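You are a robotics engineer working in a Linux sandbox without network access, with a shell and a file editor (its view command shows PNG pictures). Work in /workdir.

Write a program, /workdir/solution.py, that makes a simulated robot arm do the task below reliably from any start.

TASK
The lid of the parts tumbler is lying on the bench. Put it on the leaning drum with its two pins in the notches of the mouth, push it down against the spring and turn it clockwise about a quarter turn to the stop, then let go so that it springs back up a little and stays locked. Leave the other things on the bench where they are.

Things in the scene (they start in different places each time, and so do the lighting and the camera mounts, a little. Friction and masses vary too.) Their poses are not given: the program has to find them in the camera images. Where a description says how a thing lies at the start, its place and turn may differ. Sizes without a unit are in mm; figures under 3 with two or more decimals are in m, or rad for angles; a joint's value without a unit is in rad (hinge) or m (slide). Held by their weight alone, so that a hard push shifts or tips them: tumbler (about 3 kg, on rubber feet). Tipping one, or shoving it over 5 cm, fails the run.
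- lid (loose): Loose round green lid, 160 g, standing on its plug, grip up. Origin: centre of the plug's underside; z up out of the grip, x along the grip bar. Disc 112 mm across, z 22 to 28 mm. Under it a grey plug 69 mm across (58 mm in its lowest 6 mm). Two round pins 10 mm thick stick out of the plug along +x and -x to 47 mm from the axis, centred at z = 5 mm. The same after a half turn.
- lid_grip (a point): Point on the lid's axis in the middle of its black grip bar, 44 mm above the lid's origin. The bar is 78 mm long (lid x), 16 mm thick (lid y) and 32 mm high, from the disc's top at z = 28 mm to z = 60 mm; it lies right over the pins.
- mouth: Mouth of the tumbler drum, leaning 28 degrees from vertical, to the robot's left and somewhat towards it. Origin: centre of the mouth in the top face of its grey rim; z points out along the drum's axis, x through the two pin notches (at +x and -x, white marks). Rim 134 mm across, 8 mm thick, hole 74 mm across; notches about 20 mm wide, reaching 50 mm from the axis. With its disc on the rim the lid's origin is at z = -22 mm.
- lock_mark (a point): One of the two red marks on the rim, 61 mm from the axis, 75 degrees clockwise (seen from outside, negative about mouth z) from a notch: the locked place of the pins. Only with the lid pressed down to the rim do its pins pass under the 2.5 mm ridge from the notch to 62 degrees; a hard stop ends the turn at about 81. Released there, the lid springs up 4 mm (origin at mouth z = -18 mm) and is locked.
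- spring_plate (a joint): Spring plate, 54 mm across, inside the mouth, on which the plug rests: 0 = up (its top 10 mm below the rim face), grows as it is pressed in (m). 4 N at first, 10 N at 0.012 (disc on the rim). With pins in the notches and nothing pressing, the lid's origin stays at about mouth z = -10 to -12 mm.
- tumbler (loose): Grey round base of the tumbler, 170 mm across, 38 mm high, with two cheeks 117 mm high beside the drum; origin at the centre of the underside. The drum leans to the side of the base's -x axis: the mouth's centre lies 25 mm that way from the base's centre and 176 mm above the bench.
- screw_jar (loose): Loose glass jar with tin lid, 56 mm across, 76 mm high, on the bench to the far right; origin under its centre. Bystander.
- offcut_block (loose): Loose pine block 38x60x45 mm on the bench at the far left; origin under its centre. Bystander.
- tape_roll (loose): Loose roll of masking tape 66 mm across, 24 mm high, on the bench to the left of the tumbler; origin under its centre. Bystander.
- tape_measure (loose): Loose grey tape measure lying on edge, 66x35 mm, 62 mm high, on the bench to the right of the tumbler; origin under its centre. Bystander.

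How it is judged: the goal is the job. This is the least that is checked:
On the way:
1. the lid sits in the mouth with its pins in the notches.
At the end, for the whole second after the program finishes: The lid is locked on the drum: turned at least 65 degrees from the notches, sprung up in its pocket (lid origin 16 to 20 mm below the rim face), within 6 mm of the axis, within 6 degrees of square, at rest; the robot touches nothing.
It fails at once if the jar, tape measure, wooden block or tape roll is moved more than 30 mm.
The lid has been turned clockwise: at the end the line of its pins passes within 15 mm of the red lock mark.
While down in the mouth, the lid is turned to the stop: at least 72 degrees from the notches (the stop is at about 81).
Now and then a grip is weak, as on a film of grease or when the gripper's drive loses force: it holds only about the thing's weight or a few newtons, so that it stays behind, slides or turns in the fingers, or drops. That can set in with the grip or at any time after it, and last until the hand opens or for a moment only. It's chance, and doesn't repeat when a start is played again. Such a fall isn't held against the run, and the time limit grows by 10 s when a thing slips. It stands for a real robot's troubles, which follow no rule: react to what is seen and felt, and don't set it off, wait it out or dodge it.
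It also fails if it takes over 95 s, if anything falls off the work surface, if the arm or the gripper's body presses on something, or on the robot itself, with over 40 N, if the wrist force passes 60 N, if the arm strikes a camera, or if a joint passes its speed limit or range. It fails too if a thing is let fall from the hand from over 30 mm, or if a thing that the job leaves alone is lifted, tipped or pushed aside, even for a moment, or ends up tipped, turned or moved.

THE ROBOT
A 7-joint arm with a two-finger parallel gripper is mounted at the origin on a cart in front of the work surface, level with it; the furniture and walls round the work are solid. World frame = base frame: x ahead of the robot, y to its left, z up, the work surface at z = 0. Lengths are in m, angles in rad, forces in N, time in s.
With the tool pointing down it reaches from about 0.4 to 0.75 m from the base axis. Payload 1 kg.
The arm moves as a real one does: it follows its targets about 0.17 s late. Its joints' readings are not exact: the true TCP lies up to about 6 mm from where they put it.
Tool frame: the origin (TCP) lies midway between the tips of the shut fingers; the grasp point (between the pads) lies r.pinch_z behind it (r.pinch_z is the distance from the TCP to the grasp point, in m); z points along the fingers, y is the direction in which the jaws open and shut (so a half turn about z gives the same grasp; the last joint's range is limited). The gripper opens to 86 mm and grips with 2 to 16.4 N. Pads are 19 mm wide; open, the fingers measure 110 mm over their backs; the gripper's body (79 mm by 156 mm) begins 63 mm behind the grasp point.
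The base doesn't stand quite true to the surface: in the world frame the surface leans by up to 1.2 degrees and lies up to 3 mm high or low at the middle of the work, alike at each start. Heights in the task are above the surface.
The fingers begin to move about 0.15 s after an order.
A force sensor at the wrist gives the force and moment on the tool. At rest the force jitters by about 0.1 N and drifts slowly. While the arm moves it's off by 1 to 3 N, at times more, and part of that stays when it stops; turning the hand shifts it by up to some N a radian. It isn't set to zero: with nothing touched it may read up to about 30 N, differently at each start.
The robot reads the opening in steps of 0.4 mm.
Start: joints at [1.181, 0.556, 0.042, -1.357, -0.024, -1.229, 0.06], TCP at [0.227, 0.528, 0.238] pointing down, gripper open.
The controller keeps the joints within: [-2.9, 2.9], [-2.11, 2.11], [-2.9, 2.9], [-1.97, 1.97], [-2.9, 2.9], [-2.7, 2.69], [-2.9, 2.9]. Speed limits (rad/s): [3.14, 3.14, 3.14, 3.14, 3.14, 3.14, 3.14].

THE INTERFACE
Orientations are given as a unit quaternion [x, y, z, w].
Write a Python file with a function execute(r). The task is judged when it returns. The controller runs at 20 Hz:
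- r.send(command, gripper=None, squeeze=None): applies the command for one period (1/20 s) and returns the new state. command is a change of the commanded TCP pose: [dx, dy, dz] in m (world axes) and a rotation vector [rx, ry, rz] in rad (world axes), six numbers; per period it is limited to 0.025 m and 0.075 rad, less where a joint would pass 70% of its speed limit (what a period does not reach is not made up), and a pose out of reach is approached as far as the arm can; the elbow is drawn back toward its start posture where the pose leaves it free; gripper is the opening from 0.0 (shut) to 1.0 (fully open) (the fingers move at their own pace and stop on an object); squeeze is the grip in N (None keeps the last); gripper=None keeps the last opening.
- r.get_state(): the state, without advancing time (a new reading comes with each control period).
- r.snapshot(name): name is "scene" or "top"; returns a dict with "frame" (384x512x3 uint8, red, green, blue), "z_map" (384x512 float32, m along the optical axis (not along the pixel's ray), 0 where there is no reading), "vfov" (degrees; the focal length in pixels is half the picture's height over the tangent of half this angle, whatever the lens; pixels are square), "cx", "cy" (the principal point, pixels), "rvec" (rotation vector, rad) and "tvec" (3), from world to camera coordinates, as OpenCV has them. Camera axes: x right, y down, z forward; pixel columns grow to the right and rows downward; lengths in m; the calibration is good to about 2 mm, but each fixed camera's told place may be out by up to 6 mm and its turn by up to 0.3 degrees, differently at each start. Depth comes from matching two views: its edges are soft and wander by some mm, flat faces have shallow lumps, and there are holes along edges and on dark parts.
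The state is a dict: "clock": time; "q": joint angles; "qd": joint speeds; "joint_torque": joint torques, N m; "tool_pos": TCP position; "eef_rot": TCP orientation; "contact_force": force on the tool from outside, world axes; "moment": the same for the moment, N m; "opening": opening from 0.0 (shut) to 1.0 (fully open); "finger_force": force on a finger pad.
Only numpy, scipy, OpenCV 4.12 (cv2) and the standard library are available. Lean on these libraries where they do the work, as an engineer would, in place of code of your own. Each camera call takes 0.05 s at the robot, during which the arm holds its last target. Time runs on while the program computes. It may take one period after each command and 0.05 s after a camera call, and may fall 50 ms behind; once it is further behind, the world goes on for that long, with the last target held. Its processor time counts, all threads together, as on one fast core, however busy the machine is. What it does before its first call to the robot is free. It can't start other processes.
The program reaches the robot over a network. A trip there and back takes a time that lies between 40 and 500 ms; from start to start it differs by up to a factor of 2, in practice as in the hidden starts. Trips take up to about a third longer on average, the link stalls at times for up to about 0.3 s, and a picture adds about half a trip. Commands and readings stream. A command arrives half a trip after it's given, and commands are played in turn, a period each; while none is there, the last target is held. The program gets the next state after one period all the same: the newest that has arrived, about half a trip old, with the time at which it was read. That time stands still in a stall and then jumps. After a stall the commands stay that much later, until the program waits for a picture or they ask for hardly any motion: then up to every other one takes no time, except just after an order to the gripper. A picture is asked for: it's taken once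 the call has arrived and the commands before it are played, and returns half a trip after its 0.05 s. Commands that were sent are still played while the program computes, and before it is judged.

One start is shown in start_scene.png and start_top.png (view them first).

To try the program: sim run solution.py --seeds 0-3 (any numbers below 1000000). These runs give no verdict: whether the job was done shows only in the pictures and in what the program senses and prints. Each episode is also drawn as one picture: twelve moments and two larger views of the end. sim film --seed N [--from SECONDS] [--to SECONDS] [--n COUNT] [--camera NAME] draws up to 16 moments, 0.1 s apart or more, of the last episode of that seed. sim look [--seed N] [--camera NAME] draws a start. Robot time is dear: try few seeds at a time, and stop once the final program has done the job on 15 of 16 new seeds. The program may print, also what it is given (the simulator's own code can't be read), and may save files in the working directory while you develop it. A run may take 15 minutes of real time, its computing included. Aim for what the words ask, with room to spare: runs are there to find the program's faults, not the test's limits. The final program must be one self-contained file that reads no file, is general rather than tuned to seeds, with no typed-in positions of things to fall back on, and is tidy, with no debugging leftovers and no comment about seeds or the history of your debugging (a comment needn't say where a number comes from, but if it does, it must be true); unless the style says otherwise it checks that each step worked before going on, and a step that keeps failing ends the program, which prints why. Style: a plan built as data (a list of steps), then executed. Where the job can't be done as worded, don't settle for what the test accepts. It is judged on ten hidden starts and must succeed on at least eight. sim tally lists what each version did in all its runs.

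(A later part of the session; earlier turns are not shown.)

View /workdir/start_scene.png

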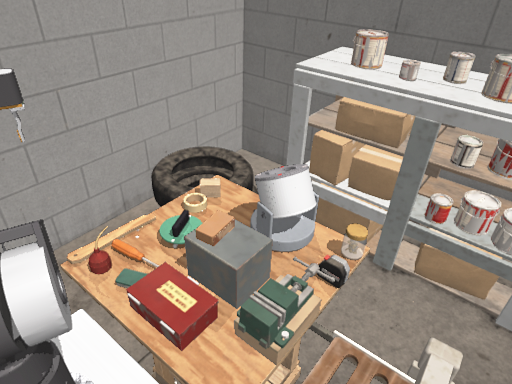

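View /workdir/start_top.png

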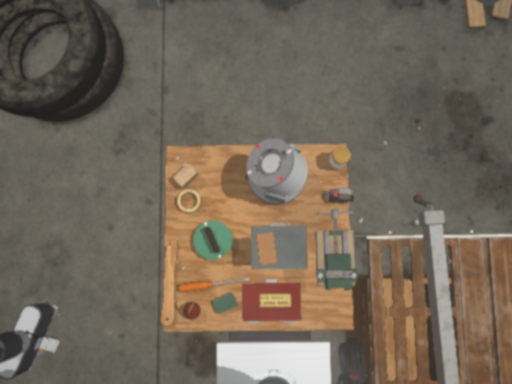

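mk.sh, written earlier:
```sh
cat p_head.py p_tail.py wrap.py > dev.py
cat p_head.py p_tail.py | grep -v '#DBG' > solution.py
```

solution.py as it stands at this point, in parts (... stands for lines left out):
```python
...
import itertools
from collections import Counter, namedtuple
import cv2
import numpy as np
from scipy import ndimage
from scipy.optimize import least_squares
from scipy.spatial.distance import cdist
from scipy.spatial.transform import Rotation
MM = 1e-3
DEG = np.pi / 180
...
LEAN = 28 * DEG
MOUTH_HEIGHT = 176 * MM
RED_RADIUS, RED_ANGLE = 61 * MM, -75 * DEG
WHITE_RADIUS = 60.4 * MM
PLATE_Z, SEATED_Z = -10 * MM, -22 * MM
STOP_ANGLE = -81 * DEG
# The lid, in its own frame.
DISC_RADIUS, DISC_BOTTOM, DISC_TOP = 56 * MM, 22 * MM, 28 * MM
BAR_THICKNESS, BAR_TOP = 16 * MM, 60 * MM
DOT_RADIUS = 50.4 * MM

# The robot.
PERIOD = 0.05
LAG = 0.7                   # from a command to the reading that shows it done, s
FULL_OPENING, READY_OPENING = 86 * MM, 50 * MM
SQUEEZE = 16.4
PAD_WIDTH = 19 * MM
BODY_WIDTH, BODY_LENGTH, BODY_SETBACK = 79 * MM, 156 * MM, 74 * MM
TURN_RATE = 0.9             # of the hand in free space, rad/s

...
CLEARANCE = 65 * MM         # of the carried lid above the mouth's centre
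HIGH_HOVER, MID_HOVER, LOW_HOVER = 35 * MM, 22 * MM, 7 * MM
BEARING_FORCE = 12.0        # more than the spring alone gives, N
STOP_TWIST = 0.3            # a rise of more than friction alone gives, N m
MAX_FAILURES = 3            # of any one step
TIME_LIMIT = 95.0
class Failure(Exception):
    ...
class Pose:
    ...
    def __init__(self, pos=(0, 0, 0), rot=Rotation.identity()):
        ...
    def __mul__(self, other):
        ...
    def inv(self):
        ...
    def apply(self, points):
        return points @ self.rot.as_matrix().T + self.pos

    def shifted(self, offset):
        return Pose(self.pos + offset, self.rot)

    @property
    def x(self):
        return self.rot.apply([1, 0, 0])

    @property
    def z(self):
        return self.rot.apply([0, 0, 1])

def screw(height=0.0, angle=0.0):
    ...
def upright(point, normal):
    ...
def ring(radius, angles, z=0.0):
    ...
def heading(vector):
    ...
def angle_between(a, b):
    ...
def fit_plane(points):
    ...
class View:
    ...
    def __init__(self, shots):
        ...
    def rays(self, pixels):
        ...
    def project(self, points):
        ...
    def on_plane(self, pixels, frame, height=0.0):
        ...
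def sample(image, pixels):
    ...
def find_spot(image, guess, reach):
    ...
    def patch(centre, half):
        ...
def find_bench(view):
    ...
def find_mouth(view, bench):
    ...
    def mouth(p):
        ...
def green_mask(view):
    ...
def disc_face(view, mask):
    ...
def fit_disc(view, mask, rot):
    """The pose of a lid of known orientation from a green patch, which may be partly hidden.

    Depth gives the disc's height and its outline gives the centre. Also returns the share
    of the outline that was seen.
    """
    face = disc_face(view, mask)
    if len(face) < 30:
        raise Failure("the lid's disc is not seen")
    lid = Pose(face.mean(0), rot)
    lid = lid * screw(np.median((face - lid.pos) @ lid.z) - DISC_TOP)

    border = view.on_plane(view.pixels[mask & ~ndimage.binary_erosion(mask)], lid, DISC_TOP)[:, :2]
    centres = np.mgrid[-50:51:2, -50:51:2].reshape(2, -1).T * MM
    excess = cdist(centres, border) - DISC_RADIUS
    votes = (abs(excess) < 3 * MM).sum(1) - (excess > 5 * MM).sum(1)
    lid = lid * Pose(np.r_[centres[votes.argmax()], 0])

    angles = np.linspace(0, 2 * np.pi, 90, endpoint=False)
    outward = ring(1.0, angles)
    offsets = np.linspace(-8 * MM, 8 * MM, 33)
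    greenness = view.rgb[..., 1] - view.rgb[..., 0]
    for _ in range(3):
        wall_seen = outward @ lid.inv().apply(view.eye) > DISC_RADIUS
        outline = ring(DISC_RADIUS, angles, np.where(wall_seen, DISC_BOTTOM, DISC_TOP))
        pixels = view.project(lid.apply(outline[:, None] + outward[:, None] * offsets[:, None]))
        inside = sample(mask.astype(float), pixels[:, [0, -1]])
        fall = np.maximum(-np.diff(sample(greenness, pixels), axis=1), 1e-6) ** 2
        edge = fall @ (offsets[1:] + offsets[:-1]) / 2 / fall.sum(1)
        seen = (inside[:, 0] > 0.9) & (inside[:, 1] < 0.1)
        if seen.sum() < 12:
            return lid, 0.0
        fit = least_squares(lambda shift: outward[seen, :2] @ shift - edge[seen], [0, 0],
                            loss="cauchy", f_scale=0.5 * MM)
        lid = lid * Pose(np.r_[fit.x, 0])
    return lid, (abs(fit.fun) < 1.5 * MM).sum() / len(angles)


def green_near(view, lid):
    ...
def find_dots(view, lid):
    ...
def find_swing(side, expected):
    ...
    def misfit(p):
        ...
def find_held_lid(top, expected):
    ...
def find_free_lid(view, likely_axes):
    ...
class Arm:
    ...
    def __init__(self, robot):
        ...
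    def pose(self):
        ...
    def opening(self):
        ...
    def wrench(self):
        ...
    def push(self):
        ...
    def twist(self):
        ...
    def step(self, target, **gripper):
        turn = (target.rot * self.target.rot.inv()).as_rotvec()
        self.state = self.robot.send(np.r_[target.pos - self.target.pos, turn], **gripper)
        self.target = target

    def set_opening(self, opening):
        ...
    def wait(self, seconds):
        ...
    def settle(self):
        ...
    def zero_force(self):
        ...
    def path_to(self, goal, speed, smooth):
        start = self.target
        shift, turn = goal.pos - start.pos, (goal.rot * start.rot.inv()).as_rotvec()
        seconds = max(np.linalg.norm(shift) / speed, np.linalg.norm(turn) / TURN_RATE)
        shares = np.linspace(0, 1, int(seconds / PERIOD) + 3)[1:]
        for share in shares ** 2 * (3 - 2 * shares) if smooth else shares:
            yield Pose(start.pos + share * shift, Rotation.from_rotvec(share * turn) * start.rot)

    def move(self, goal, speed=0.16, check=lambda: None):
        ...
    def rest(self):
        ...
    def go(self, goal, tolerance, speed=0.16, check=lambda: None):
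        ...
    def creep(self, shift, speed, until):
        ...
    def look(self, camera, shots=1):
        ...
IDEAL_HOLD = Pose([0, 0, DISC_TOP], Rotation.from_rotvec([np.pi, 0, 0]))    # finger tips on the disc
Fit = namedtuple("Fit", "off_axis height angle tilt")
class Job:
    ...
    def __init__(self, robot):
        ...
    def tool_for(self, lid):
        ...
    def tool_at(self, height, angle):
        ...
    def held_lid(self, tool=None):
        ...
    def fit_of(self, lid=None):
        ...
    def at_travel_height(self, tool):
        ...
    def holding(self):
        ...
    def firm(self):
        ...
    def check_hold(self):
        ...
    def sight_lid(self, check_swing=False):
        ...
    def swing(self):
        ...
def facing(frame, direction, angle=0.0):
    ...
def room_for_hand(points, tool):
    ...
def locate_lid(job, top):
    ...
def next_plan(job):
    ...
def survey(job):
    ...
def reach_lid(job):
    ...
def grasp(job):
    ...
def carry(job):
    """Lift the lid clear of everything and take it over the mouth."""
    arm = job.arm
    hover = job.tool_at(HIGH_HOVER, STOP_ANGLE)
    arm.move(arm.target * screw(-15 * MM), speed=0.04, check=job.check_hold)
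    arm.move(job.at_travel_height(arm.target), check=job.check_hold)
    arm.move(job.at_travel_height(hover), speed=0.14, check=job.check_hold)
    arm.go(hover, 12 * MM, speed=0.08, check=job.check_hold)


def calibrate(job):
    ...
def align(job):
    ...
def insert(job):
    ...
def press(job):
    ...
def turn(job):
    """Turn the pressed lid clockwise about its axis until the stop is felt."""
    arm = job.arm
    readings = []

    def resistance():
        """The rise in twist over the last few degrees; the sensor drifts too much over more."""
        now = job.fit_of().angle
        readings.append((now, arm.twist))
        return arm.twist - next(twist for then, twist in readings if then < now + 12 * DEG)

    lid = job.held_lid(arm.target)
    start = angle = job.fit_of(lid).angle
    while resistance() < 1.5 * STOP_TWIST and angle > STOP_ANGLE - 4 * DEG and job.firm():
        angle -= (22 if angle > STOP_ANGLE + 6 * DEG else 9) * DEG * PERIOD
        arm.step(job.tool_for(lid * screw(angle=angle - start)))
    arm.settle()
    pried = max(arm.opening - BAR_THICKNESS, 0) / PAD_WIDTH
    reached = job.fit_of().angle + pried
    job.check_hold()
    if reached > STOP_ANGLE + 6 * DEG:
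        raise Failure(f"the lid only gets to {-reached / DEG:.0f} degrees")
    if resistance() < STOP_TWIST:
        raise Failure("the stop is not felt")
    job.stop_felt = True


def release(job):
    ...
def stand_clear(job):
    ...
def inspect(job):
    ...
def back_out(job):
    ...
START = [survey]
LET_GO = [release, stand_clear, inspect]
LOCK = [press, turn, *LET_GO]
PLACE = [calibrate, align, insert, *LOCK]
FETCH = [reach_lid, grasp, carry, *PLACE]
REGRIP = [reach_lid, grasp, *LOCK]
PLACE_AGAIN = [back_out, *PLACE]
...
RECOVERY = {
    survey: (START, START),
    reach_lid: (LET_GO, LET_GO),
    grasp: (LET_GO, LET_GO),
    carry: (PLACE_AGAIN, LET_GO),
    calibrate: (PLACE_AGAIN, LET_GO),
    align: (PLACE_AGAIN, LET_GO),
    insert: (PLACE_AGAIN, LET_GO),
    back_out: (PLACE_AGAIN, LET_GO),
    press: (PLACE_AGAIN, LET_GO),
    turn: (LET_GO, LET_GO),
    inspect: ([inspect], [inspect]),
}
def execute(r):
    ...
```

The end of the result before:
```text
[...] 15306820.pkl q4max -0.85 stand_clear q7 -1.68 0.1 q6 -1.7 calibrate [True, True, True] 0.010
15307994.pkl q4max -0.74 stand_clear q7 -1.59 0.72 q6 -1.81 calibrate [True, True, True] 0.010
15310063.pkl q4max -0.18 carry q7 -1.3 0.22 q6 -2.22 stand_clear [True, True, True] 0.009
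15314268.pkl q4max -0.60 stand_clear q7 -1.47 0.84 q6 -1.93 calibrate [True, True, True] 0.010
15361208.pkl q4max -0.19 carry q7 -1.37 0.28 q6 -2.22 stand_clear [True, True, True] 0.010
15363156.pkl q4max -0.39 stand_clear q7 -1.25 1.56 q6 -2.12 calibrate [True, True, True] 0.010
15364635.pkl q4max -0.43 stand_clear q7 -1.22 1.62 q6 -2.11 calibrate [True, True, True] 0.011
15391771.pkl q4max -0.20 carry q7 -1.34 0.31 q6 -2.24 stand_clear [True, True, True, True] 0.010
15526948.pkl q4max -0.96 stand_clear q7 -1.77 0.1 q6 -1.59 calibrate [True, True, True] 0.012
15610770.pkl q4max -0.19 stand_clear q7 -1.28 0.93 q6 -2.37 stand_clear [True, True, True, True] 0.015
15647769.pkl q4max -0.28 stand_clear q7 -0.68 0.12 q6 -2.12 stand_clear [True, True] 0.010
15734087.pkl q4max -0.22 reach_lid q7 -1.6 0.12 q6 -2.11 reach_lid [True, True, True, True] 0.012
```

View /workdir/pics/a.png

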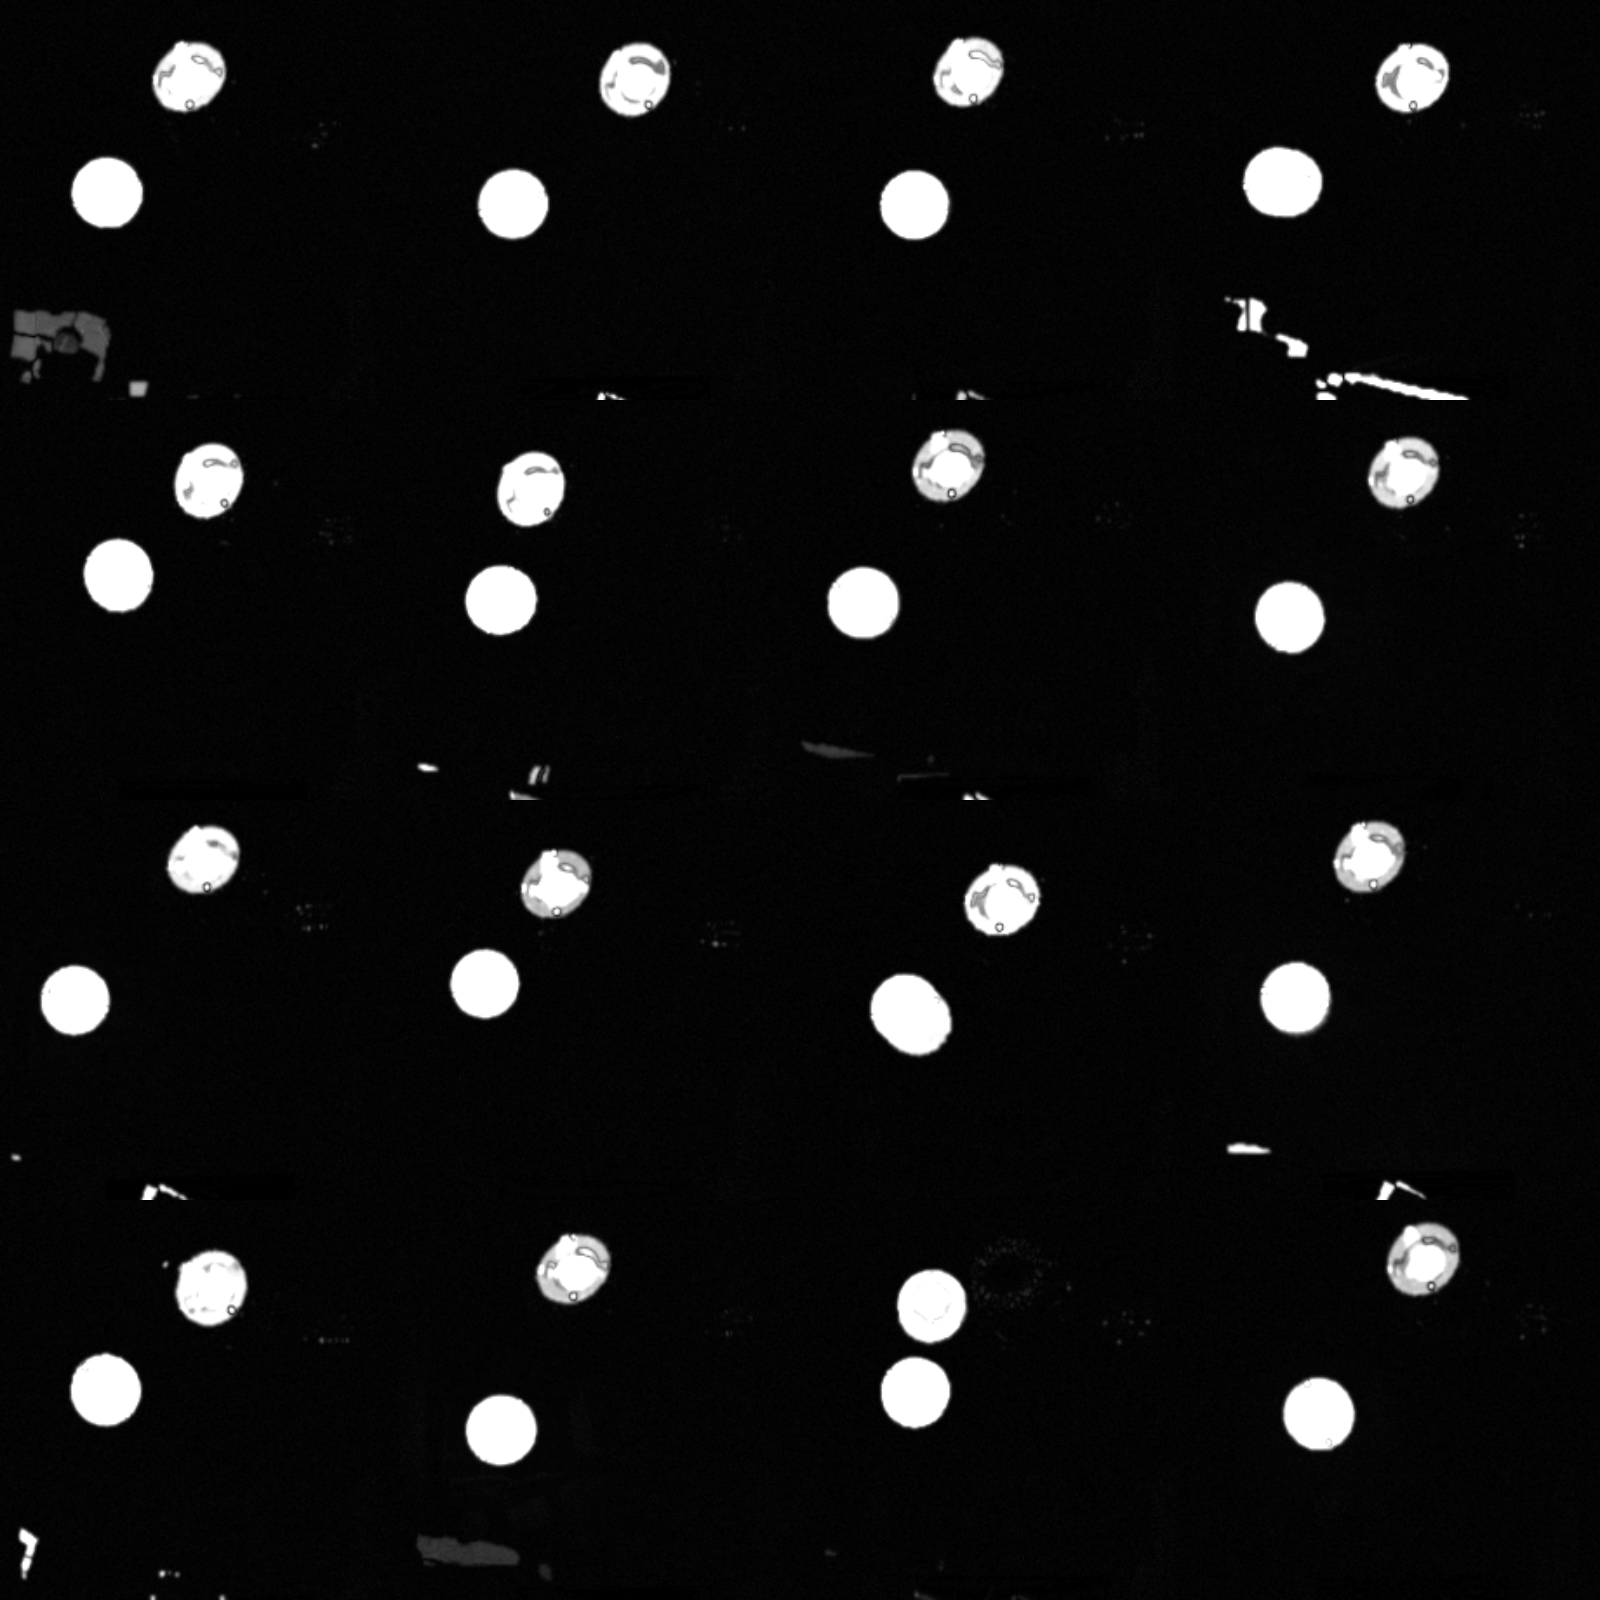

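```bash
cd /workdir; python3 - <<'E'
s=open('p_tail.py').read()
def rep(a,b):
    global s
    assert a in s,a
    s=s.replace(a,b)
rep('''    arm.move(job.at_travel_height(hover), speed=0.14, check=job.check_hold)
''','''    # Fully tilted at travel height, the wrist would be at the end of the arm's reach.
    half_tilted = Pose(hover.pos, arm.target.toward(hover, 0.6).rot)
    arm.move(job.at_travel_height(half_tilted), speed=0.14, check=job.check_hold)
''')
rep('''        start = self.target
        shift, turn = goal.pos - start.pos, (goal.rot * start.rot.inv()).as_rotvec()
        seconds = max(np.linalg.norm(shift) / speed, np.linalg.norm(turn) / TURN_RATE)
''','''        start = self.target
        change = start.inv() * goal
        seconds = max(np.linalg.norm(change.pos) / speed, change.rot.magnitude() / TURN_RATE)
''')
rep("yield Pose(start.pos + share * shift, Rotation.from_rotvec(share * turn) * start.rot)","yield start.toward(goal, share)")
rep('''        turn = (target.rot * self.target.rot.inv()).as_rotvec()
        self.state = self.robot.send(np.r_[target.pos - self.target.pos, turn], **gripper)''','''        rotvec = (target.rot * self.target.rot.inv()).as_rotvec()
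        self.state = self.robot.send(np.r_[target.pos - self.target.pos, rotvec], **gripper)''')
rep('''    pried = max(arm.opening - BAR_THICKNESS, 0) / PAD_WIDTH
    reached = job.fit_of().angle + pried
''','''    lag = max(arm.opening - BAR_THICKNESS, 0) / PAD_WIDTH       # a bar that lags pries the pads apart
    reached = job.fit_of().angle + lag
''')
open('p_tail.py','w').write(s)
s=open('p_head.py').read()
rep('''    @property
    def x(self)''','''    def toward(self, goal, share):
        change = self.inv() * goal
        return self * Pose(share * change.pos, Rotation.from_rotvec(share * change.rot.as_rotvec()))

    @property
    def x(self)''')
rep("# from a command to the reading that shows it done, s","# roughly, from a command to the reading that shows it done, s")
open('p_head.py','w').write(s)
E
sh mk.sh; cat solution.py | sed -n '1,60p;300,800p'
```

```bash
cd /workdir; sim run solution.py --seeds 100-107
```

```text
"""Put the lid on the leaning tumbler drum and lock it.

Poses of things are measured with the top camera. The held lid is measured in the same
camera just above the mouth, so that the camera's and the arm's errors cancel. Contact
is found with the wrist force sensor. The plans are the lists of steps at the end.
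"""
import itertools
from collections import Counter, namedtuple

import cv2
import numpy as np
from scipy import ndimage
from scipy.optimize import least_squares
from scipy.spatial.distance import cdist
from scipy.spatial.transform import Rotation

MM = 1e-3
DEG = np.pi / 180

# The drum. Heights and angles on it are in the mouth's frame.
LEAN = 28 * DEG
MOUTH_HEIGHT = 176 * MM
RED_RADIUS, RED_ANGLE = 61 * MM, -75 * DEG
WHITE_RADIUS = 60.4 * MM
PLATE_Z, SEATED_Z = -10 * MM, -22 * MM
STOP_ANGLE = -81 * DEG

# The lid, in its own frame.
DISC_RADIUS, DISC_BOTTOM, DISC_TOP = 56 * MM, 22 * MM, 28 * MM
BAR_THICKNESS, BAR_TOP = 16 * MM, 60 * MM
DOT_RADIUS = 50.4 * MM

# The robot.
PERIOD = 0.05
LAG = 0.7                   # roughly, from a command to the reading that shows it done, s
FULL_OPENING, READY_OPENING = 86 * MM, 50 * MM
SQUEEZE = 16.4
PAD_WIDTH = 19 * MM
BODY_WIDTH, BODY_LENGTH, BODY_SETBACK = 79 * MM, 156 * MM, 74 * MM
TURN_RATE = 0.9             # of the hand in free space, rad/s

# The way the job is done.
CLEARANCE = 65 * MM         # of the carried lid above the mouth's centre
HIGH_HOVER, MID_HOVER, LOW_HOVER = 35 * MM, 22 * MM, 7 * MM
BEARING_FORCE = 12.0        # more than the spring alone gives, N
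STOP_TWIST = 0.3            # a rise of more than friction alone gives, N m
MAX_FAILURES = 3            # of any one step
TIME_LIMIT = 95.0


class Failure(Exception):
    """A step did not work."""


# ---------------------------------------------------------------- geometry

class Pose:
    """A rigid transform."""

    def __init__(self, pos=(0, 0, 0), rot=Rotation.identity()):


def find_held_lid(top, expected):
    """The lid in the hand, near its expected place and in its expected orientation."""
    lid, share = fit_disc(top, green_near(top, expected), expected.rot)
    if share < 0.2 or np.linalg.norm(lid.pos - expected.pos) > 50 * MM:
        raise Failure("the lid is not seen in the hand")
    errors = [seen - dot for dot, seen in find_dots(top, lid)]
    return lid * Pose(np.mean(errors, axis=0)) if errors else lid


def find_free_lid(view, likely_axes):
    """The lid in full view, grip up. Its axis is one of the likely ones if it is close to it."""
    green = green_mask(view)
    labels, _ = ndimage.label(ndimage.binary_dilation(green, iterations=2))
    found = []
    for label in np.flatnonzero(np.bincount(labels.ravel())[1:] > 500) + 1:
        mask = green & (labels == label)
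        try:
            normal = fit_plane(disc_face(view, mask)).z
            normal = next((axis for axis in likely_axes if angle_between(axis, normal) < 10 * DEG), normal)
            found.append(fit_disc(view, mask, upright([0, 0, 0], normal).rot))
        except Failure:
            continue
    lid, share = max(found, key=lambda item: item[1], default=(None, 0.0))
    if share < 0.45:
        raise Failure("the lid is not seen")

    angles = np.arange(0, 180) * DEG
    along_bar = np.stack([ring(radius * MM, angles, BAR_TOP - 8 * MM) for radius in range(-32, 33, 4)])
    brightness = sample(view.rgb[..., 1], view.project(lid.apply(along_bar))).mean(0)
    if brightness.min() > 0.7 * np.median(brightness):
        raise Failure("the lid does not lie with its grip up")
    darkness = np.maximum(np.median(brightness) - brightness, 0)
    lid = lid * screw(angle=np.angle(darkness @ np.exp(2j * angles)) / 2)
    dots = [seen for _, seen in find_dots(view, lid)]
    if len(dots) == 2:
        lid = lid * Pose(np.mean(dots, axis=0) * [1, 1, 0]) * screw(angle=heading(dots[0] - dots[1]))
    return lid


# ---------------------------------------------------------------- motion

class Arm:
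    """Straight-line moves of the tool, on top of the controller's incremental commands."""

    def __init__(self, robot):
        self.robot = robot
        self.state = robot.get_state()
        self.target = self.pose
        self.tare = self.wrench

    @property
    def pose(self):
        return Pose(self.state["tool_pos"], Rotation.from_quat(self.state["eef_rot"]))

    @property
    def opening(self):
        return self.state["opening"] * FULL_OPENING

    @property
    def wrench(self):
        return np.r_[self.state["contact_force"], self.state["moment"]]

    @property
    def push(self):
        """The force with which the tool pushes along its fingers."""
        return -(self.wrench - self.tare)[:3] @ self.pose.z

    @property
    def twist(self):
        """The moment with which the tool turns clockwise."""
        return -(self.wrench - self.tare)[3:] @ self.pose.z

    def step(self, target, **gripper):
        rotvec = (target.rot * self.target.rot.inv()).as_rotvec()
        self.state = self.robot.send(np.r_[target.pos - self.target.pos, rotvec], **gripper)
        self.target = target

    def set_opening(self, opening):
        self.step(self.target, gripper=opening / FULL_OPENING, squeeze=SQUEEZE)

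    def wait(self, seconds):
        end = self.state["clock"] + seconds
        while self.state["clock"] < end:
            self.step(self.target)

    def settle(self):
        """Wait until the readings show the arm at rest."""
        self.wait(LAG)
        for _ in range(15):
            before = self.pose
            self.wait(0.12)
            change = before.inv() * self.pose
            if np.linalg.norm(change.pos) < 0.2 * MM and change.rot.magnitude() < 0.1 * DEG:
                break

    def zero_force(self):
        readings = []
        for _ in range(4):
            self.step(self.target)
            readings.append(self.wrench)
        self.tare = np.mean(readings, axis=0)

    def path_to(self, goal, speed, smooth):
        start = self.target
        change = start.inv() * goal
        seconds = max(np.linalg.norm(change.pos) / speed, change.rot.magnitude() / TURN_RATE)
        shares = np.linspace(0, 1, int(seconds / PERIOD) + 3)[1:]
        for share in shares ** 2 * (3 - 2 * shares) if smooth else shares:
            yield start.toward(goal, share)

    def move(self, goal, speed=0.16, check=lambda: None):
        """Send a smooth move through free space, without waiting for its end."""
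        for pose in self.path_to(goal, speed, smooth=True):
            self.step(pose)
            check()

    def rest(self):
        """Settle in free space, and take up whatever the controller did not reach."""
        self.settle()
        self.target = self.pose

    def go(self, goal, tolerance, speed=0.16, check=lambda: None):
        """Move through free space until at rest within a tolerance of the goal."""
        for _ in range(3):
            self.move(goal, speed, check)
            self.rest()
            miss = np.linalg.norm(goal.pos - self.pose.pos)
            if miss < tolerance:
                return
        if miss > tolerance + 2 * MM:
            raise Failure(f"the arm stays {miss / MM:.0f} mm short of its goal")

    def creep(self, shift, speed, until):
        """Move slowly until a condition holds. Returns whether it did within the shift."""
        for pose in self.path_to(self.target.shifted(shift), speed, smooth=False):
            if until():
                return True
            self.step(pose)
        end = self.state["clock"] + LAG
        while self.state["clock"] < end and not until():
            self.step(self.target)
        return until()

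    def look(self, camera, shots=1):
        view = View([self.robot.snapshot(camera) for _ in range(shots)])
        self.step(self.target)
        return view


# ---------------------------------------------------------------- steps

IDEAL_HOLD = Pose([0, 0, DISC_TOP], Rotation.from_rotvec([np.pi, 0, 0]))    # finger tips on the disc
Fit = namedtuple("Fit", "off_axis height angle tilt")


class Job:
    """What is known so far. Poses of things are as the top camera gives them."""

    def __init__(self, robot):
        self.arm = Arm(robot)
        self.home = self.arm.pose
        self.bench = self.mouth = self.lid = None
        self.surroundings = None        # depth points of the last picture without the arm
        self.offset = np.zeros(3)       # the camera's idea of a place minus the arm's
        self.held = IDEAL_HOLD          # the lid in the tool's frame
        self.stop_felt = False

    def tool_for(self, lid):
        return lid.shifted(-self.offset) * self.held.inv()

    def tool_at(self, height, angle):
        """The tool's pose that puts the held lid on the drum's axis."""
        return self.tool_for(self.mouth * screw(height, angle))

    def held_lid(self, tool=None):
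        return ((tool or self.arm.pose) * self.held).shifted(self.offset)

    def fit_of(self, lid=None):
        """How a lid, by default the held one, lies in the mouth."""
        lid = lid or self.held_lid()
        local = self.mouth.inv() * lid
        angle = (heading(local.x) + 135 * DEG) % np.pi - 135 * DEG
        return Fit(np.hypot(*local.pos[:2]), local.pos[2], angle, angle_between(lid.z, self.mouth.z))

    def at_travel_height(self, tool):
        return Pose([*tool.pos[:2], self.mouth.pos[2] + CLEARANCE + DISC_TOP], tool.rot)

    def holding(self):
        return self.arm.opening > BAR_THICKNESS - 4 * MM

    def firm(self):
        """Whether the pads lie flat on the bar and squeeze it."""
        return abs(self.arm.opening - BAR_THICKNESS) < 3 * MM and self.arm.state["finger_force"] > SQUEEZE * 0.6

    def check_hold(self):
        if not self.holding():
            raise Failure("the lid has slipped out of the fingers")

    def sight_lid(self, check_swing=False):
        """Measure where the lid sits in the hand."""
        top = self.arm.look("top")
        expected = self.held_lid()
        if check_swing:
            swing = find_swing(self.arm.look("scene"), expected)
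            if abs(swing) > 3 * DEG:
                expected = expected * Pose(rot=Rotation.from_rotvec([0, swing, 0]))
        self.check_hold()
        lid = find_held_lid(top, expected)
        self.held = self.arm.pose.inv() * lid.shifted(-self.offset)

    def swing(self):
        return angle_between(self.held.z, IDEAL_HOLD.z)


def facing(frame, direction, angle=0.0):
    """Of a frame and its half turn, the one whose x axis, turned by an angle, points along a direction."""
    return frame if (frame * screw(angle=angle)).x[:2] @ direction[:2] > 0 else frame * screw(angle=np.pi)


def room_for_hand(points, tool):
    """Whether the gripper's body can come straight down to a pose without meeting the points."""
    points = points[np.linalg.norm(points - tool.pos, axis=1) < 0.4]
    for lift in np.arange(0, 0.2, 0.03):
        x, y, z = tool.shifted([0, 0, lift]).inv().apply(points).T
        if np.sum((abs(x) < BODY_WIDTH / 2) & (abs(y) < BODY_LENGTH / 2) & (z < -BODY_SETBACK)) > 15:
            return False
    return True


def locate_lid(job, top):
    job.lid = find_free_lid(top, [job.bench.z, job.mouth.z])
    job.surroundings = top.points[top.valid]


def next_plan(job):
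    """The steps that remain, given where the free lid was last seen."""
    fit = job.fit_of(job.lid)
    if fit.off_axis > 8 * MM or not SEATED_Z - 6 * MM < fit.height < PLATE_Z + 5 * MM:
        outward = job.lid.pos / np.linalg.norm(job.lid.pos)
        job.lid = facing(job.lid, outward + (job.mouth * screw(angle=STOP_ANGLE)).x)
        return FETCH
    if fit.height < PLATE_Z - 3 * MM and fit.angle < (-70 if job.stop_felt else -77) * DEG:
        print(f"The lid is locked: {-fit.angle / DEG:.0f} degrees from the notches, "
              f"{-fit.height / MM:.0f} mm below the rim, {fit.off_axis / MM:.0f} mm off the axis.")
        return []
    job.lid = facing(job.lid, job.mouth.x, -fit.angle)
    return REGRIP


def survey(job):
    """Find the drum and the lid. The two cameras err independently, so the lid is put between them."""
    top = job.arm.look("top", shots=2)
    job.bench = find_bench(top)
    mouth = find_mouth(top, job.bench)
    # The last joint is in mid-range when the tool's x axis points away from the base.
    job.mouth = facing(mouth, mouth.apply([0, 0, 0.4]), 0.7 * STOP_ANGLE)
    locate_lid(job, top)
    side = job.arm.look("scene")
    second, share = fit_disc(side, green_near(side, job.lid), job.lid.rot)
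    if share > 0.2 and np.linalg.norm(second.pos - job.lid.pos) < 25 * MM:
        job.offset = (job.lid.pos - second.pos) / 2
    return next_plan(job)


def reach_lid(job):
    """Bring the open fingers down on both sides of the bar."""
    arm = job.arm
    job.held = IDEAL_HOLD
    if not room_for_hand(job.surroundings, job.lid * IDEAL_HOLD.inv()):
        raise Failure("there is no room for the hand over the lid")
    above = job.tool_for(job.lid * screw(50 * MM))
    arm.set_opening(READY_OPENING)
    arm.move(job.at_travel_height(above), speed=0.25)
    arm.move(above, speed=0.2)
    arm.rest()
    arm.go(job.tool_for(job.lid * screw(11 * MM)), 3 * MM, speed=0.07)


def grasp(job):
    """Touch the disc with the finger tips and shut them on the bar. The tips back up a later push."""
    arm = job.arm
    arm.zero_force()
    if not arm.creep(-26 * MM * job.lid.z, 5 * MM, until=lambda: arm.push > 1.8):
        raise Failure("the finger tips do not find the disc")
    touch = arm.pose
    height_error = (job.lid.pos - job.held_lid().pos) @ job.lid.z
    arm.move(touch * screw(-2.5 * MM))
    arm.wait(0.2)
    arm.set_opening(0.0)
    arm.wait(LAG + 0.4)
    if not job.firm():
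        raise Failure("the grip on the bar is not firm")
    job.stop_felt = False
    job.offset += height_error * job.lid.z


def carry(job):
    """Lift the lid clear of everything and take it over the mouth."""
    arm = job.arm
    hover = job.tool_at(HIGH_HOVER, STOP_ANGLE)
    arm.move(arm.target * screw(-15 * MM), speed=0.04, check=job.check_hold)
    arm.move(job.at_travel_height(arm.target), check=job.check_hold)
    # Fully tilted at travel height, the wrist would be at the end of the arm's reach.
    half_tilted = Pose(hover.pos, arm.target.toward(hover, 0.6).rot)
    arm.move(job.at_travel_height(half_tilted), speed=0.14, check=job.check_hold)
    arm.go(hover, 12 * MM, speed=0.08, check=job.check_hold)


def calibrate(job):
    """See the lid at both ends of the turn, to tell its place in the hand from the camera's error."""
    arm = job.arm
    job.sight_lid()
    first_tool, first_hold = arm.pose, job.held
    arm.go(job.tool_at(MID_HOVER, 0), 8 * MM, check=job.check_hold)
    job.sight_lid(check_swing=True)
    across = job.mouth.rot.as_matrix()[:, :2]
    lever = (arm.pose.rot.as_matrix() - first_tool.rot.as_matrix()).T @ across
    change = job.held.pos - first_hold.pos
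    error = across @ np.linalg.lstsq(lever, change, rcond=None)[0]
    held = job.held.shifted(-arm.pose.rot.inv().apply(error))
    if job.swing() < 3 * DEG and abs(change[2]) < 5 * MM and abs(held.pos[1]) < 4 * MM:
        job.offset += error
        job.held = held


def align(job):
    """Bring the lid just over the mouth, its pins over the notches, until a picture agrees."""
    for _ in range(3):
        job.arm.go(job.tool_at(LOW_HOVER, 0), 1.2 * MM, speed=0.03, check=job.check_hold)
        job.sight_lid()
        fit = job.fit_of()
        if fit.off_axis < 1.6 * MM and abs(fit.angle) < 2 * DEG and fit.tilt < 2 * DEG:
            return
    if fit.off_axis > 3 * MM:
        raise Failure(f"the lid stays {fit.off_axis / MM:.1f} mm off the drum's axis")


def insert(job):
    """Lower the plug and pins through the mouth until the spring plate is felt."""
    arm = job.arm
    arm.zero_force()
    travel = job.fit_of().height - PLATE_Z + 20 * MM
    felt = arm.creep(-travel * job.mouth.z, 5 * MM, until=lambda: arm.push > 3 or not job.holding())
    job.check_hold()
    if not felt:
        raise Failure("the spring plate is not felt")
    if job.fit_of().height > PLATE_Z + 5.5 * MM:
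        raise Failure("the lid catches on the rim")
    if job.swing() > 5 * DEG or not job.firm():
        print("The hold is poor: leaving the lid in the notches to grip it afresh.")
        return LET_GO


def press(job):
    """Push the lid down against the spring until its disc bears on the rim."""
    arm = job.arm
    felt = arm.creep(-35 * MM * job.mouth.z, 3 * MM, until=lambda: arm.push > BEARING_FORCE or not job.holding())
    job.check_hold()
    if not felt:
        raise Failure("the lid does not come to bear on the rim")
    top = arm.look("top")
    lid, _ = fit_disc(top, green_near(top, job.held_lid()), job.mouth.rot)
    fit = job.fit_of(lid)
    if fit.height > SEATED_Z + 6 * MM or fit.off_axis > 8 * MM:
        raise Failure("the lid is not down in the mouth")


def turn(job):
    """Turn the pressed lid clockwise about its axis until the stop is felt."""
    arm = job.arm
    readings = []

    def resistance():
        """The rise in twist over the last few degrees; the sensor drifts too much over more."""
        now = job.fit_of().angle
        readings.append((now, arm.twist))
        return arm.twist - next(twist for then, twist in readings if then < now + 12 * DEG)

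    lid = job.held_lid(arm.target)
    start = angle = job.fit_of(lid).angle
    while resistance() < 1.5 * STOP_TWIST and angle > STOP_ANGLE - 4 * DEG and job.firm():
        angle -= (22 if angle > STOP_ANGLE + 6 * DEG else 9) * DEG * PERIOD
        arm.step(job.tool_for(lid * screw(angle=angle - start)))
    arm.settle()
    lag = max(arm.opening - BAR_THICKNESS, 0) / PAD_WIDTH       # a bar that lags pries the pads apart
    reached = job.fit_of().angle + lag
    job.check_hold()
    if reached > STOP_ANGLE + 6 * DEG:
        raise Failure(f"the lid only gets to {-reached / DEG:.0f} degrees")
    if resistance() < STOP_TWIST:
        raise Failure("the stop is not felt")
    job.stop_felt = True


def release(job):
    """Let the lid spring up. The fingers only part fully once their tips are off the disc."""
    arm = job.arm
    arm.move(Pose(arm.pose.pos, arm.target.rot) * screw(-1 * MM), speed=0.02)
    arm.set_opening(arm.opening + 5 * MM)
    arm.wait(0.4)
    arm.move(arm.target * screw(-14 * MM), speed=0.025)
    arm.settle()
    arm.set_opening(READY_OPENING)
    arm.move(arm.target * screw(-36 * MM), speed=0.06)
    if job.stop_felt and arm.state["clock"] > TIME_LIMIT - 10:
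        print("The lid was turned to the stop; there is no time for a last look.")
        return []


def stand_clear(job):
    """Take the arm out of the top camera's view of the work."""
    arm = job.arm
    arm.move(job.at_travel_height(arm.target))
    arm.move(job.at_travel_height(job.home), speed=0.27)
    arm.rest()


def inspect(job):
    """See where the lid is now."""
    locate_lid(job, job.arm.look("top"))
    return next_plan(job)


def back_out(job):
    """Lift the held lid off the mouth for another try."""
    arm = job.arm
    arm.move(arm.target.shifted((HIGH_HOVER - job.fit_of().height) * job.mouth.z), speed=0.04, check=job.check_hold)
    arm.rest()
    arm.go(job.tool_at(HIGH_HOVER, STOP_ANGLE), 12 * MM, check=job.check_hold)


# ---------------------------------------------------------------- plans

# A step that returns a plan puts it in the place of the steps that remain.
START = [survey]
LET_GO = [release, stand_clear, inspect]
LOCK = [press, turn, *LET_GO]
PLACE = [calibrate, align, insert, *LOCK]
FETCH = [reach_lid, grasp, carry, *PLACE]
REGRIP = [reach_lid, grasp, *LOCK]
PLACE_AGAIN = [back_out, *PLACE]

# What follows a failed step: (with the lid still in the fingers, without it).
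RECOVERY = {
    survey: (START, START),
    reach_lid: (LET_GO, LET_GO),
    grasp: (LET_GO, LET_GO),
    carry: (PLACE_AGAIN, LET_GO),
    calibrate: (PLACE_AGAIN, LET_GO),
    align: (PLACE_AGAIN, LET_GO),
    insert: (PLACE_AGAIN, LET_GO),
    back_out: (PLACE_AGAIN, LET_GO),
    press: (PLACE_AGAIN, LET_GO),
    turn: (LET_GO, LET_GO),
    inspect: ([inspect], [inspect]),
}


def execute(r):
    job = Job(r)
    plan, failures = list(START), Counter()
    while plan:
        step = plan.pop(0)
        try:
            new_plan = step(job)
        except Failure as why:
            failures[step] += 1
            print(f"Step {step.__name__} failed: {why}.")
            if failures[step] >= MAX_FAILURES:
                print("It keeps failing: giving up.")
                return
            job.arm.settle()
            new_plan = RECOVERY[step][0 if job.holding() else 1]
        if new_plan is not None:
            plan = list(new_plan)
```

```text
seed 100: ran (50.33 s)
  peaks (forces smoothed over 0.04 s; joint_speed as a share of its limit): {'wrist_N': 16.61, 'joint_speed': 0.65}
  printed:
    The lid is locked: 78 degrees from the notches, 19 mm below the rim, 4 mm off the axis.
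seed 101: ran (54.16 s)
  peaks (forces smoothed over 0.04 s; joint_speed as a share of its limit): {'wrist_N': 23.52, 'joint_speed': 0.38}
  printed:
    Step inspect failed: the lid is not seen.
    The lid is locked: 79 degrees from the notches, 18 mm below the rim, 2 mm off the axis.
seed 102: ran (55.17 s)
  peaks (forces smoothed over 0.04 s; joint_speed as a share of its limit): {'wrist_N': 22.19, 'joint_speed': 0.38}
  printed:
    The lid is locked: 79 degrees from the notches, 16 mm below the rim, 1 mm off the axis.
seed 103: ran (55.38 s)
  peaks (forces smoothed over 0.04 s; joint_speed as a share of its limit): {'wrist_N': 22.56, 'joint_speed': 0.37}
  printed:
    The lid is locked: 80 degrees from the notches, 18 mm below the rim, 2 mm off the axis.
seed 104: ran (52.0 s)
  peaks (forces smoothed over 0.04 s; joint_speed as a share of its limit): {'wrist_N': 16.19, 'joint_speed': 0.53}
  printed:
    The lid is locked: 80 degrees from the notches, 17 mm below the rim, 3 mm off the axis.
seed 105: ran (51.18 s)
  peaks (forces smoothed over 0.04 s; joint_speed as a share of its limit): {'wrist_N': 15.16, 'joint_speed': 0.37}
  printed:
    The lid is locked: 78 degrees from the notches, 19 mm below the rim, 3 mm off the axis.
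seed 106: ran (55.09 s)
  peaks (forces smoothed over 0.04 s; joint_speed as a share of its limit): {'wrist_N': 23.49, 'joint_speed': 0.38}
  printed:
    The lid is locked: 79 degrees from the notches, 17 mm below the rim, 1 mm off the axis.
seed 107: ran (53.22 s)
  peaks (forces smoothed over 0.04 s; joint_speed as a share of its limit): {'wrist_N': 21.67, 'joint_speed': 0.37}
  printed:
    The lid is locked: 80 degrees from the notches, 19 mm below the rim, 4 mm off the axis.
seed 100 drawn, picture: /workdir/pics/film_32_100.png
seed 101 drawn, picture: /workdir/pics/film_32_101.png
seed 102 drawn, picture: /workdir/pics/film_32_102.png
seed 103 drawn, picture: /workdir/pics/film_32_103.png
seed 104 drawn, picture: /workdir/pics/film_32_104.png
seed 105 drawn, picture: /workdir/pics/film_32_105.png
seed 106 drawn, picture: /workdir/pics/film_32_106.png
seed 107 drawn, picture: /workdir/pics/film_32_107.png
8 run
```

```bash
cd /workdir; cat > t5.py <<'E'
from solution import *
import pickle,glob
np.set_printoptions(precision=2,suppress=True,linewidth=200)
for f in sorted(glob.glob('data/r_1*')):
    log,shots=pickle.load(open(f,'rb'));v=View([shots[0][3]]);B=find_bench(v);M=find_mouth(v,B);o=''
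    for n,tag,i,x in shots[1:]:
        if n=='top' and tag in('survey','inspect'):
            w=View([x]);g=green_mask(w);labels,_=ndimage.label(ndimage.binary_dilation(g,iterations=2))
            for l in np.flatnonzero(np.bincount(labels.ravel())[1:]>500)+1:
                m=g&(labels==l)
                try:
                    nn=fit_plane(disc_face(w,m)).z;sh=[fit_disc(w,m,upright([0,0,0],a).rot)[1] for a in(B.z,M.z,nn)]
                except Failure: continue
                if max(sh)>.2: o+=' | %s %.0f %s'%(tag[:3],min(angle_between(nn,B.z),angle_between(nn,M.z))/DEG,np.array(sh))
    print(f[-12:-4],o)
E
python3 t5.py
```

View /workdir/pics/film_32_101.png

```text
14834071  | sur 1 [0.6  0.46 0.59] | ins 2 [0.52 0.77 0.87]
14835618  | sur 1 [0.78 0.41 0.78] | ins 4 [0.43 0.51 0.54]
15140108  | sur 5 [0.6  0.41 0.6 ] | ins 2 [0.39 0.53 0.74]
15151533  | sur 3 [0.67 0.42 0.72] | ins 2 [0.52 0.77 0.78]
15152492  | sur 1 [0.47 0.4  0.47] | ins 2 [0.37 0.57 0.58]
15174783  | sur 6 [0.67 0.31 0.6 ] | ins 6 [0.58 0.33 0.58] | ins 0 [0.33 0.83 0.87]
15306820  | sur 2 [0.68 0.43 0.69] | ins 3 [0.46 0.54 0.7 ]
15307994  | sur 1 [0.62 0.36 0.62] | ins 6 [0.49 0.67 0.52]
15310063  | sur 1 [0.49 0.36 0.49] | ins 2 [0.46 0.59 0.57]
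15314268  | sur 3 [0.87 0.3  0.78] | ins 2 [0.4  0.78 0.69]
15361208  | sur 3 [0.52 0.39 0.52] | ins 1 [0.42 0.54 0.62]
15363156  | sur 5 [0.63 0.34 0.68] | ins 2 [0.38 0.69 0.63]
15364635  | sur 2 [0.63 0.37 0.59] | ins 2 [0.44 0.8  0.68]
15391771  | sur 2 [0.63 0.43 0.81] | ins 3 [0.7  0.43 0.68] | ins 4 [0.36 0.71 0.57]
15526948  | sur 3 [0.59 0.41 0.66] | ins 2 [0.46 0.59 0.64]
15610770  | sur 1 [0.56 0.4  0.56] | ins 4 [0.36 0.49 0.49] | ins 3 [0.36 0.63 0.66]
15647769  | sur 2 [0.73 0.41 0.7 ] | ins 4 [0.69 0.39 0.79] | ins 5 [0.69 0.38 0.68] | ins 4 [0.76 0.38 0.81]
15734087  | sur 3 [0.77 0.38 0.89] | ins 20 [0.18 0.17 0.46] | ins 0 [0.41 0.62 0.63]
```

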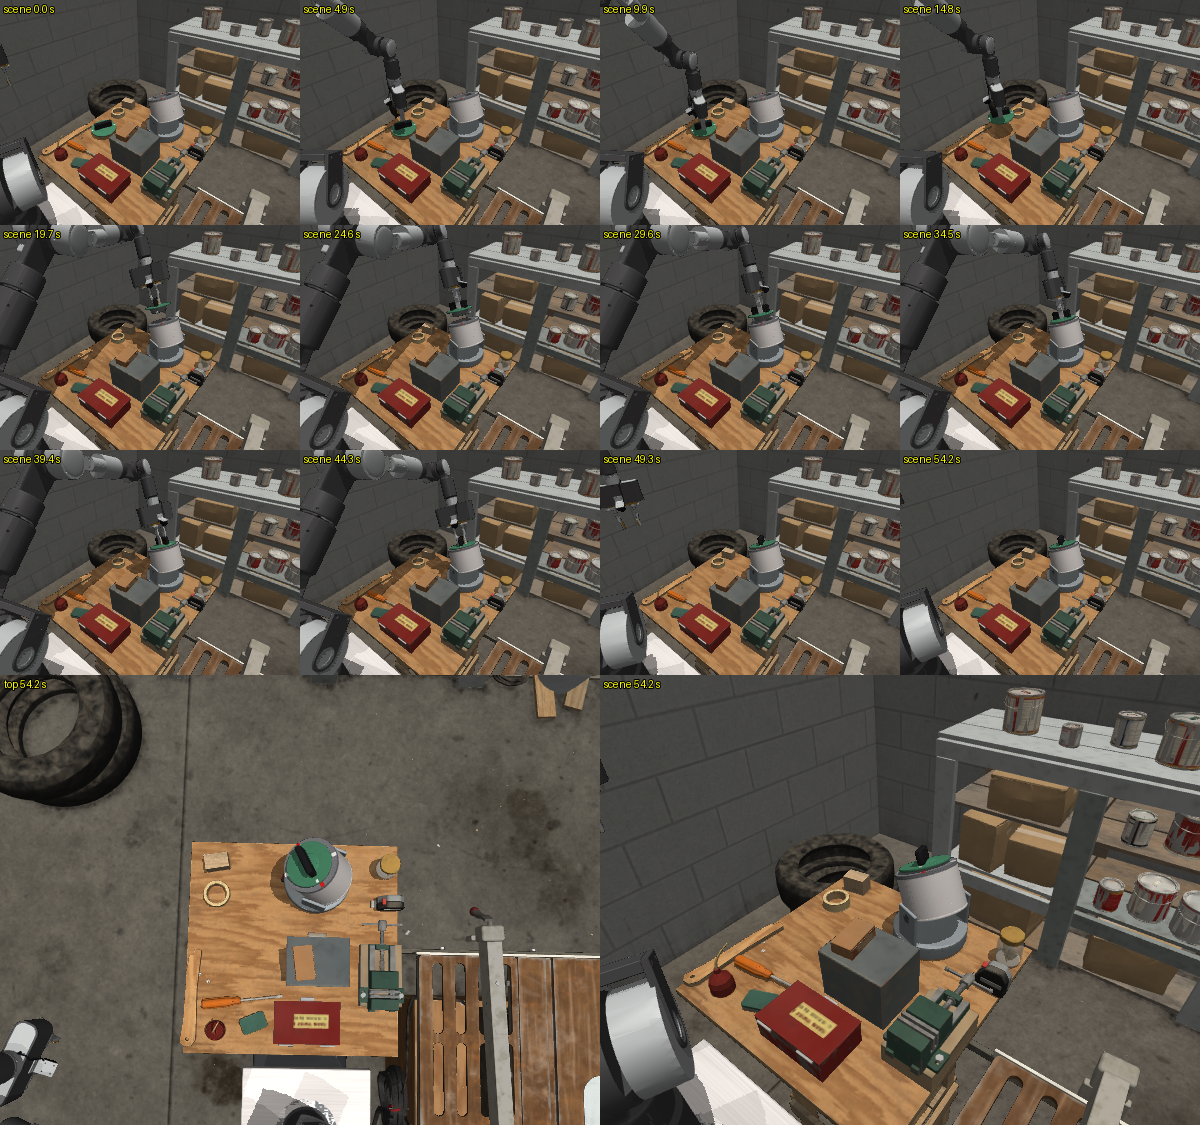

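```bash
cd /workdir; sed 's/    return lid, (abs(fit.fun) < 1.5 \* MM).sum() \/ len(angles)/    return lid, (np.median(-fit.fun)*1e3, seen.mean(), *[(abs(fit.fun)<t*MM).sum()\/90 for t in (1.5,3)])/' solution.py > tmp_s.py; cat > t6.py <<'E'
from tmp_s import *
import pickle,glob,solution
np.set_printoptions(precision=2,suppress=True,linewidth=200)
for f in sorted(glob.glob('data/r_1*')):
    log,shots=pickle.load(open(f,'rb'));v=View([shots[0][3]]);B=find_bench(v);M=find_mouth(v,B);o=''
    for n,tag,i,x in (shots[0],shots[-1]):
            w=View([x]);g=green_mask(w);labels,_=ndimage.label(ndimage.binary_dilation(g,iterations=2))
            for l in np.flatnonzero(np.bincount(labels.ravel())[1:]>500)+1:
                m=g&(labels==l)
                try: L,sh=fit_disc(w,m,(B if tag=='survey' else M).rot)
                except Failure: continue
                o+=' | %s y%.2f %s'%(tag[:3],L.pos[1],np.array(sh))
    print(f[-12:-4],o)
E
python3 t6.py
```

```text
14834071  | sur y0.18 [-0.63  0.92  0.63  0.92] | ins y0.11 [-0.27  0.88  0.78  0.86]
14835618  | sur y0.24 [-0.71  0.91  0.8   0.91] | ins y-0.01 [-1.03  0.9   0.53  0.73]
15140108  | sur y0.16 [-1.25  0.93  0.6   0.93] | ins y0.01 [-0.8   0.9   0.52  0.79]
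15151533  | sur y0.16 [-0.69  0.9   0.59  0.9 ] | ins y-0.05 [-0.35  0.91  0.82  0.9 ]
15152492  | sur y0.15 [-1.37  0.93  0.48  0.93] | ins y0.05 [-1.54  0.88  0.43  0.78]
15174783  | sur y0.22 [-1.07  0.91  0.73  0.91] | ins y-0.01 [-0.4   0.86  0.79  0.86]
15306820  | sur y0.17 [-0.64  0.93  0.74  0.93] | ins y0.01 [-0.82  0.89  0.57  0.89]
15307994  | sur y0.17 [-0.87  0.92  0.62  0.92] | ins y0.10 [-0.54  0.86  0.69  0.84]
15310063  | sur y0.21 [-1.2   0.92  0.48  0.92] | ins y0.06 [-0.43  0.87  0.59  0.82]
15314268  | sur y0.18 [-0.48  0.92  0.87  0.92] | ins y-0.01 [-0.3   0.84  0.73  0.84]
15361208  | sur y0.20 [-1.15  0.9   0.57  0.9 ] | ins y-0.02 [-1.37  0.88  0.49  0.81]
15363156  | sur y0.20 [-0.78  0.91  0.64  0.91] | ins y0.07 [-0.15  0.87  0.72  0.87]
15364635  | sur y0.17 [-1.03  0.92  0.6   0.92] | ins y0.01 [-0.46  0.89  0.81  0.89]
15391771  | sur y0.20 [-0.82  0.92  0.64  0.92] | ins y0.06 [-0.71  0.87  0.72  0.87]
15526948  | sur y0.18 [-0.54  0.91  0.59  0.91] | ins y-0.01 [-0.83  0.88  0.62  0.88]
15610770  | sur y0.19 [-0.69  0.93  0.56  0.93] | ins y0.05 [-0.62  0.82  0.63  0.81]
15647769  | sur y0.16 [-0.82  0.92  0.71  0.92] | ins y0.12 [1.19 0.71 0.38 0.49]
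15734087  | sur y0.15 [-0.41  0.91  0.79  0.91] | ins y-0.02 [-0.33  0.83  0.64  0.78]
```

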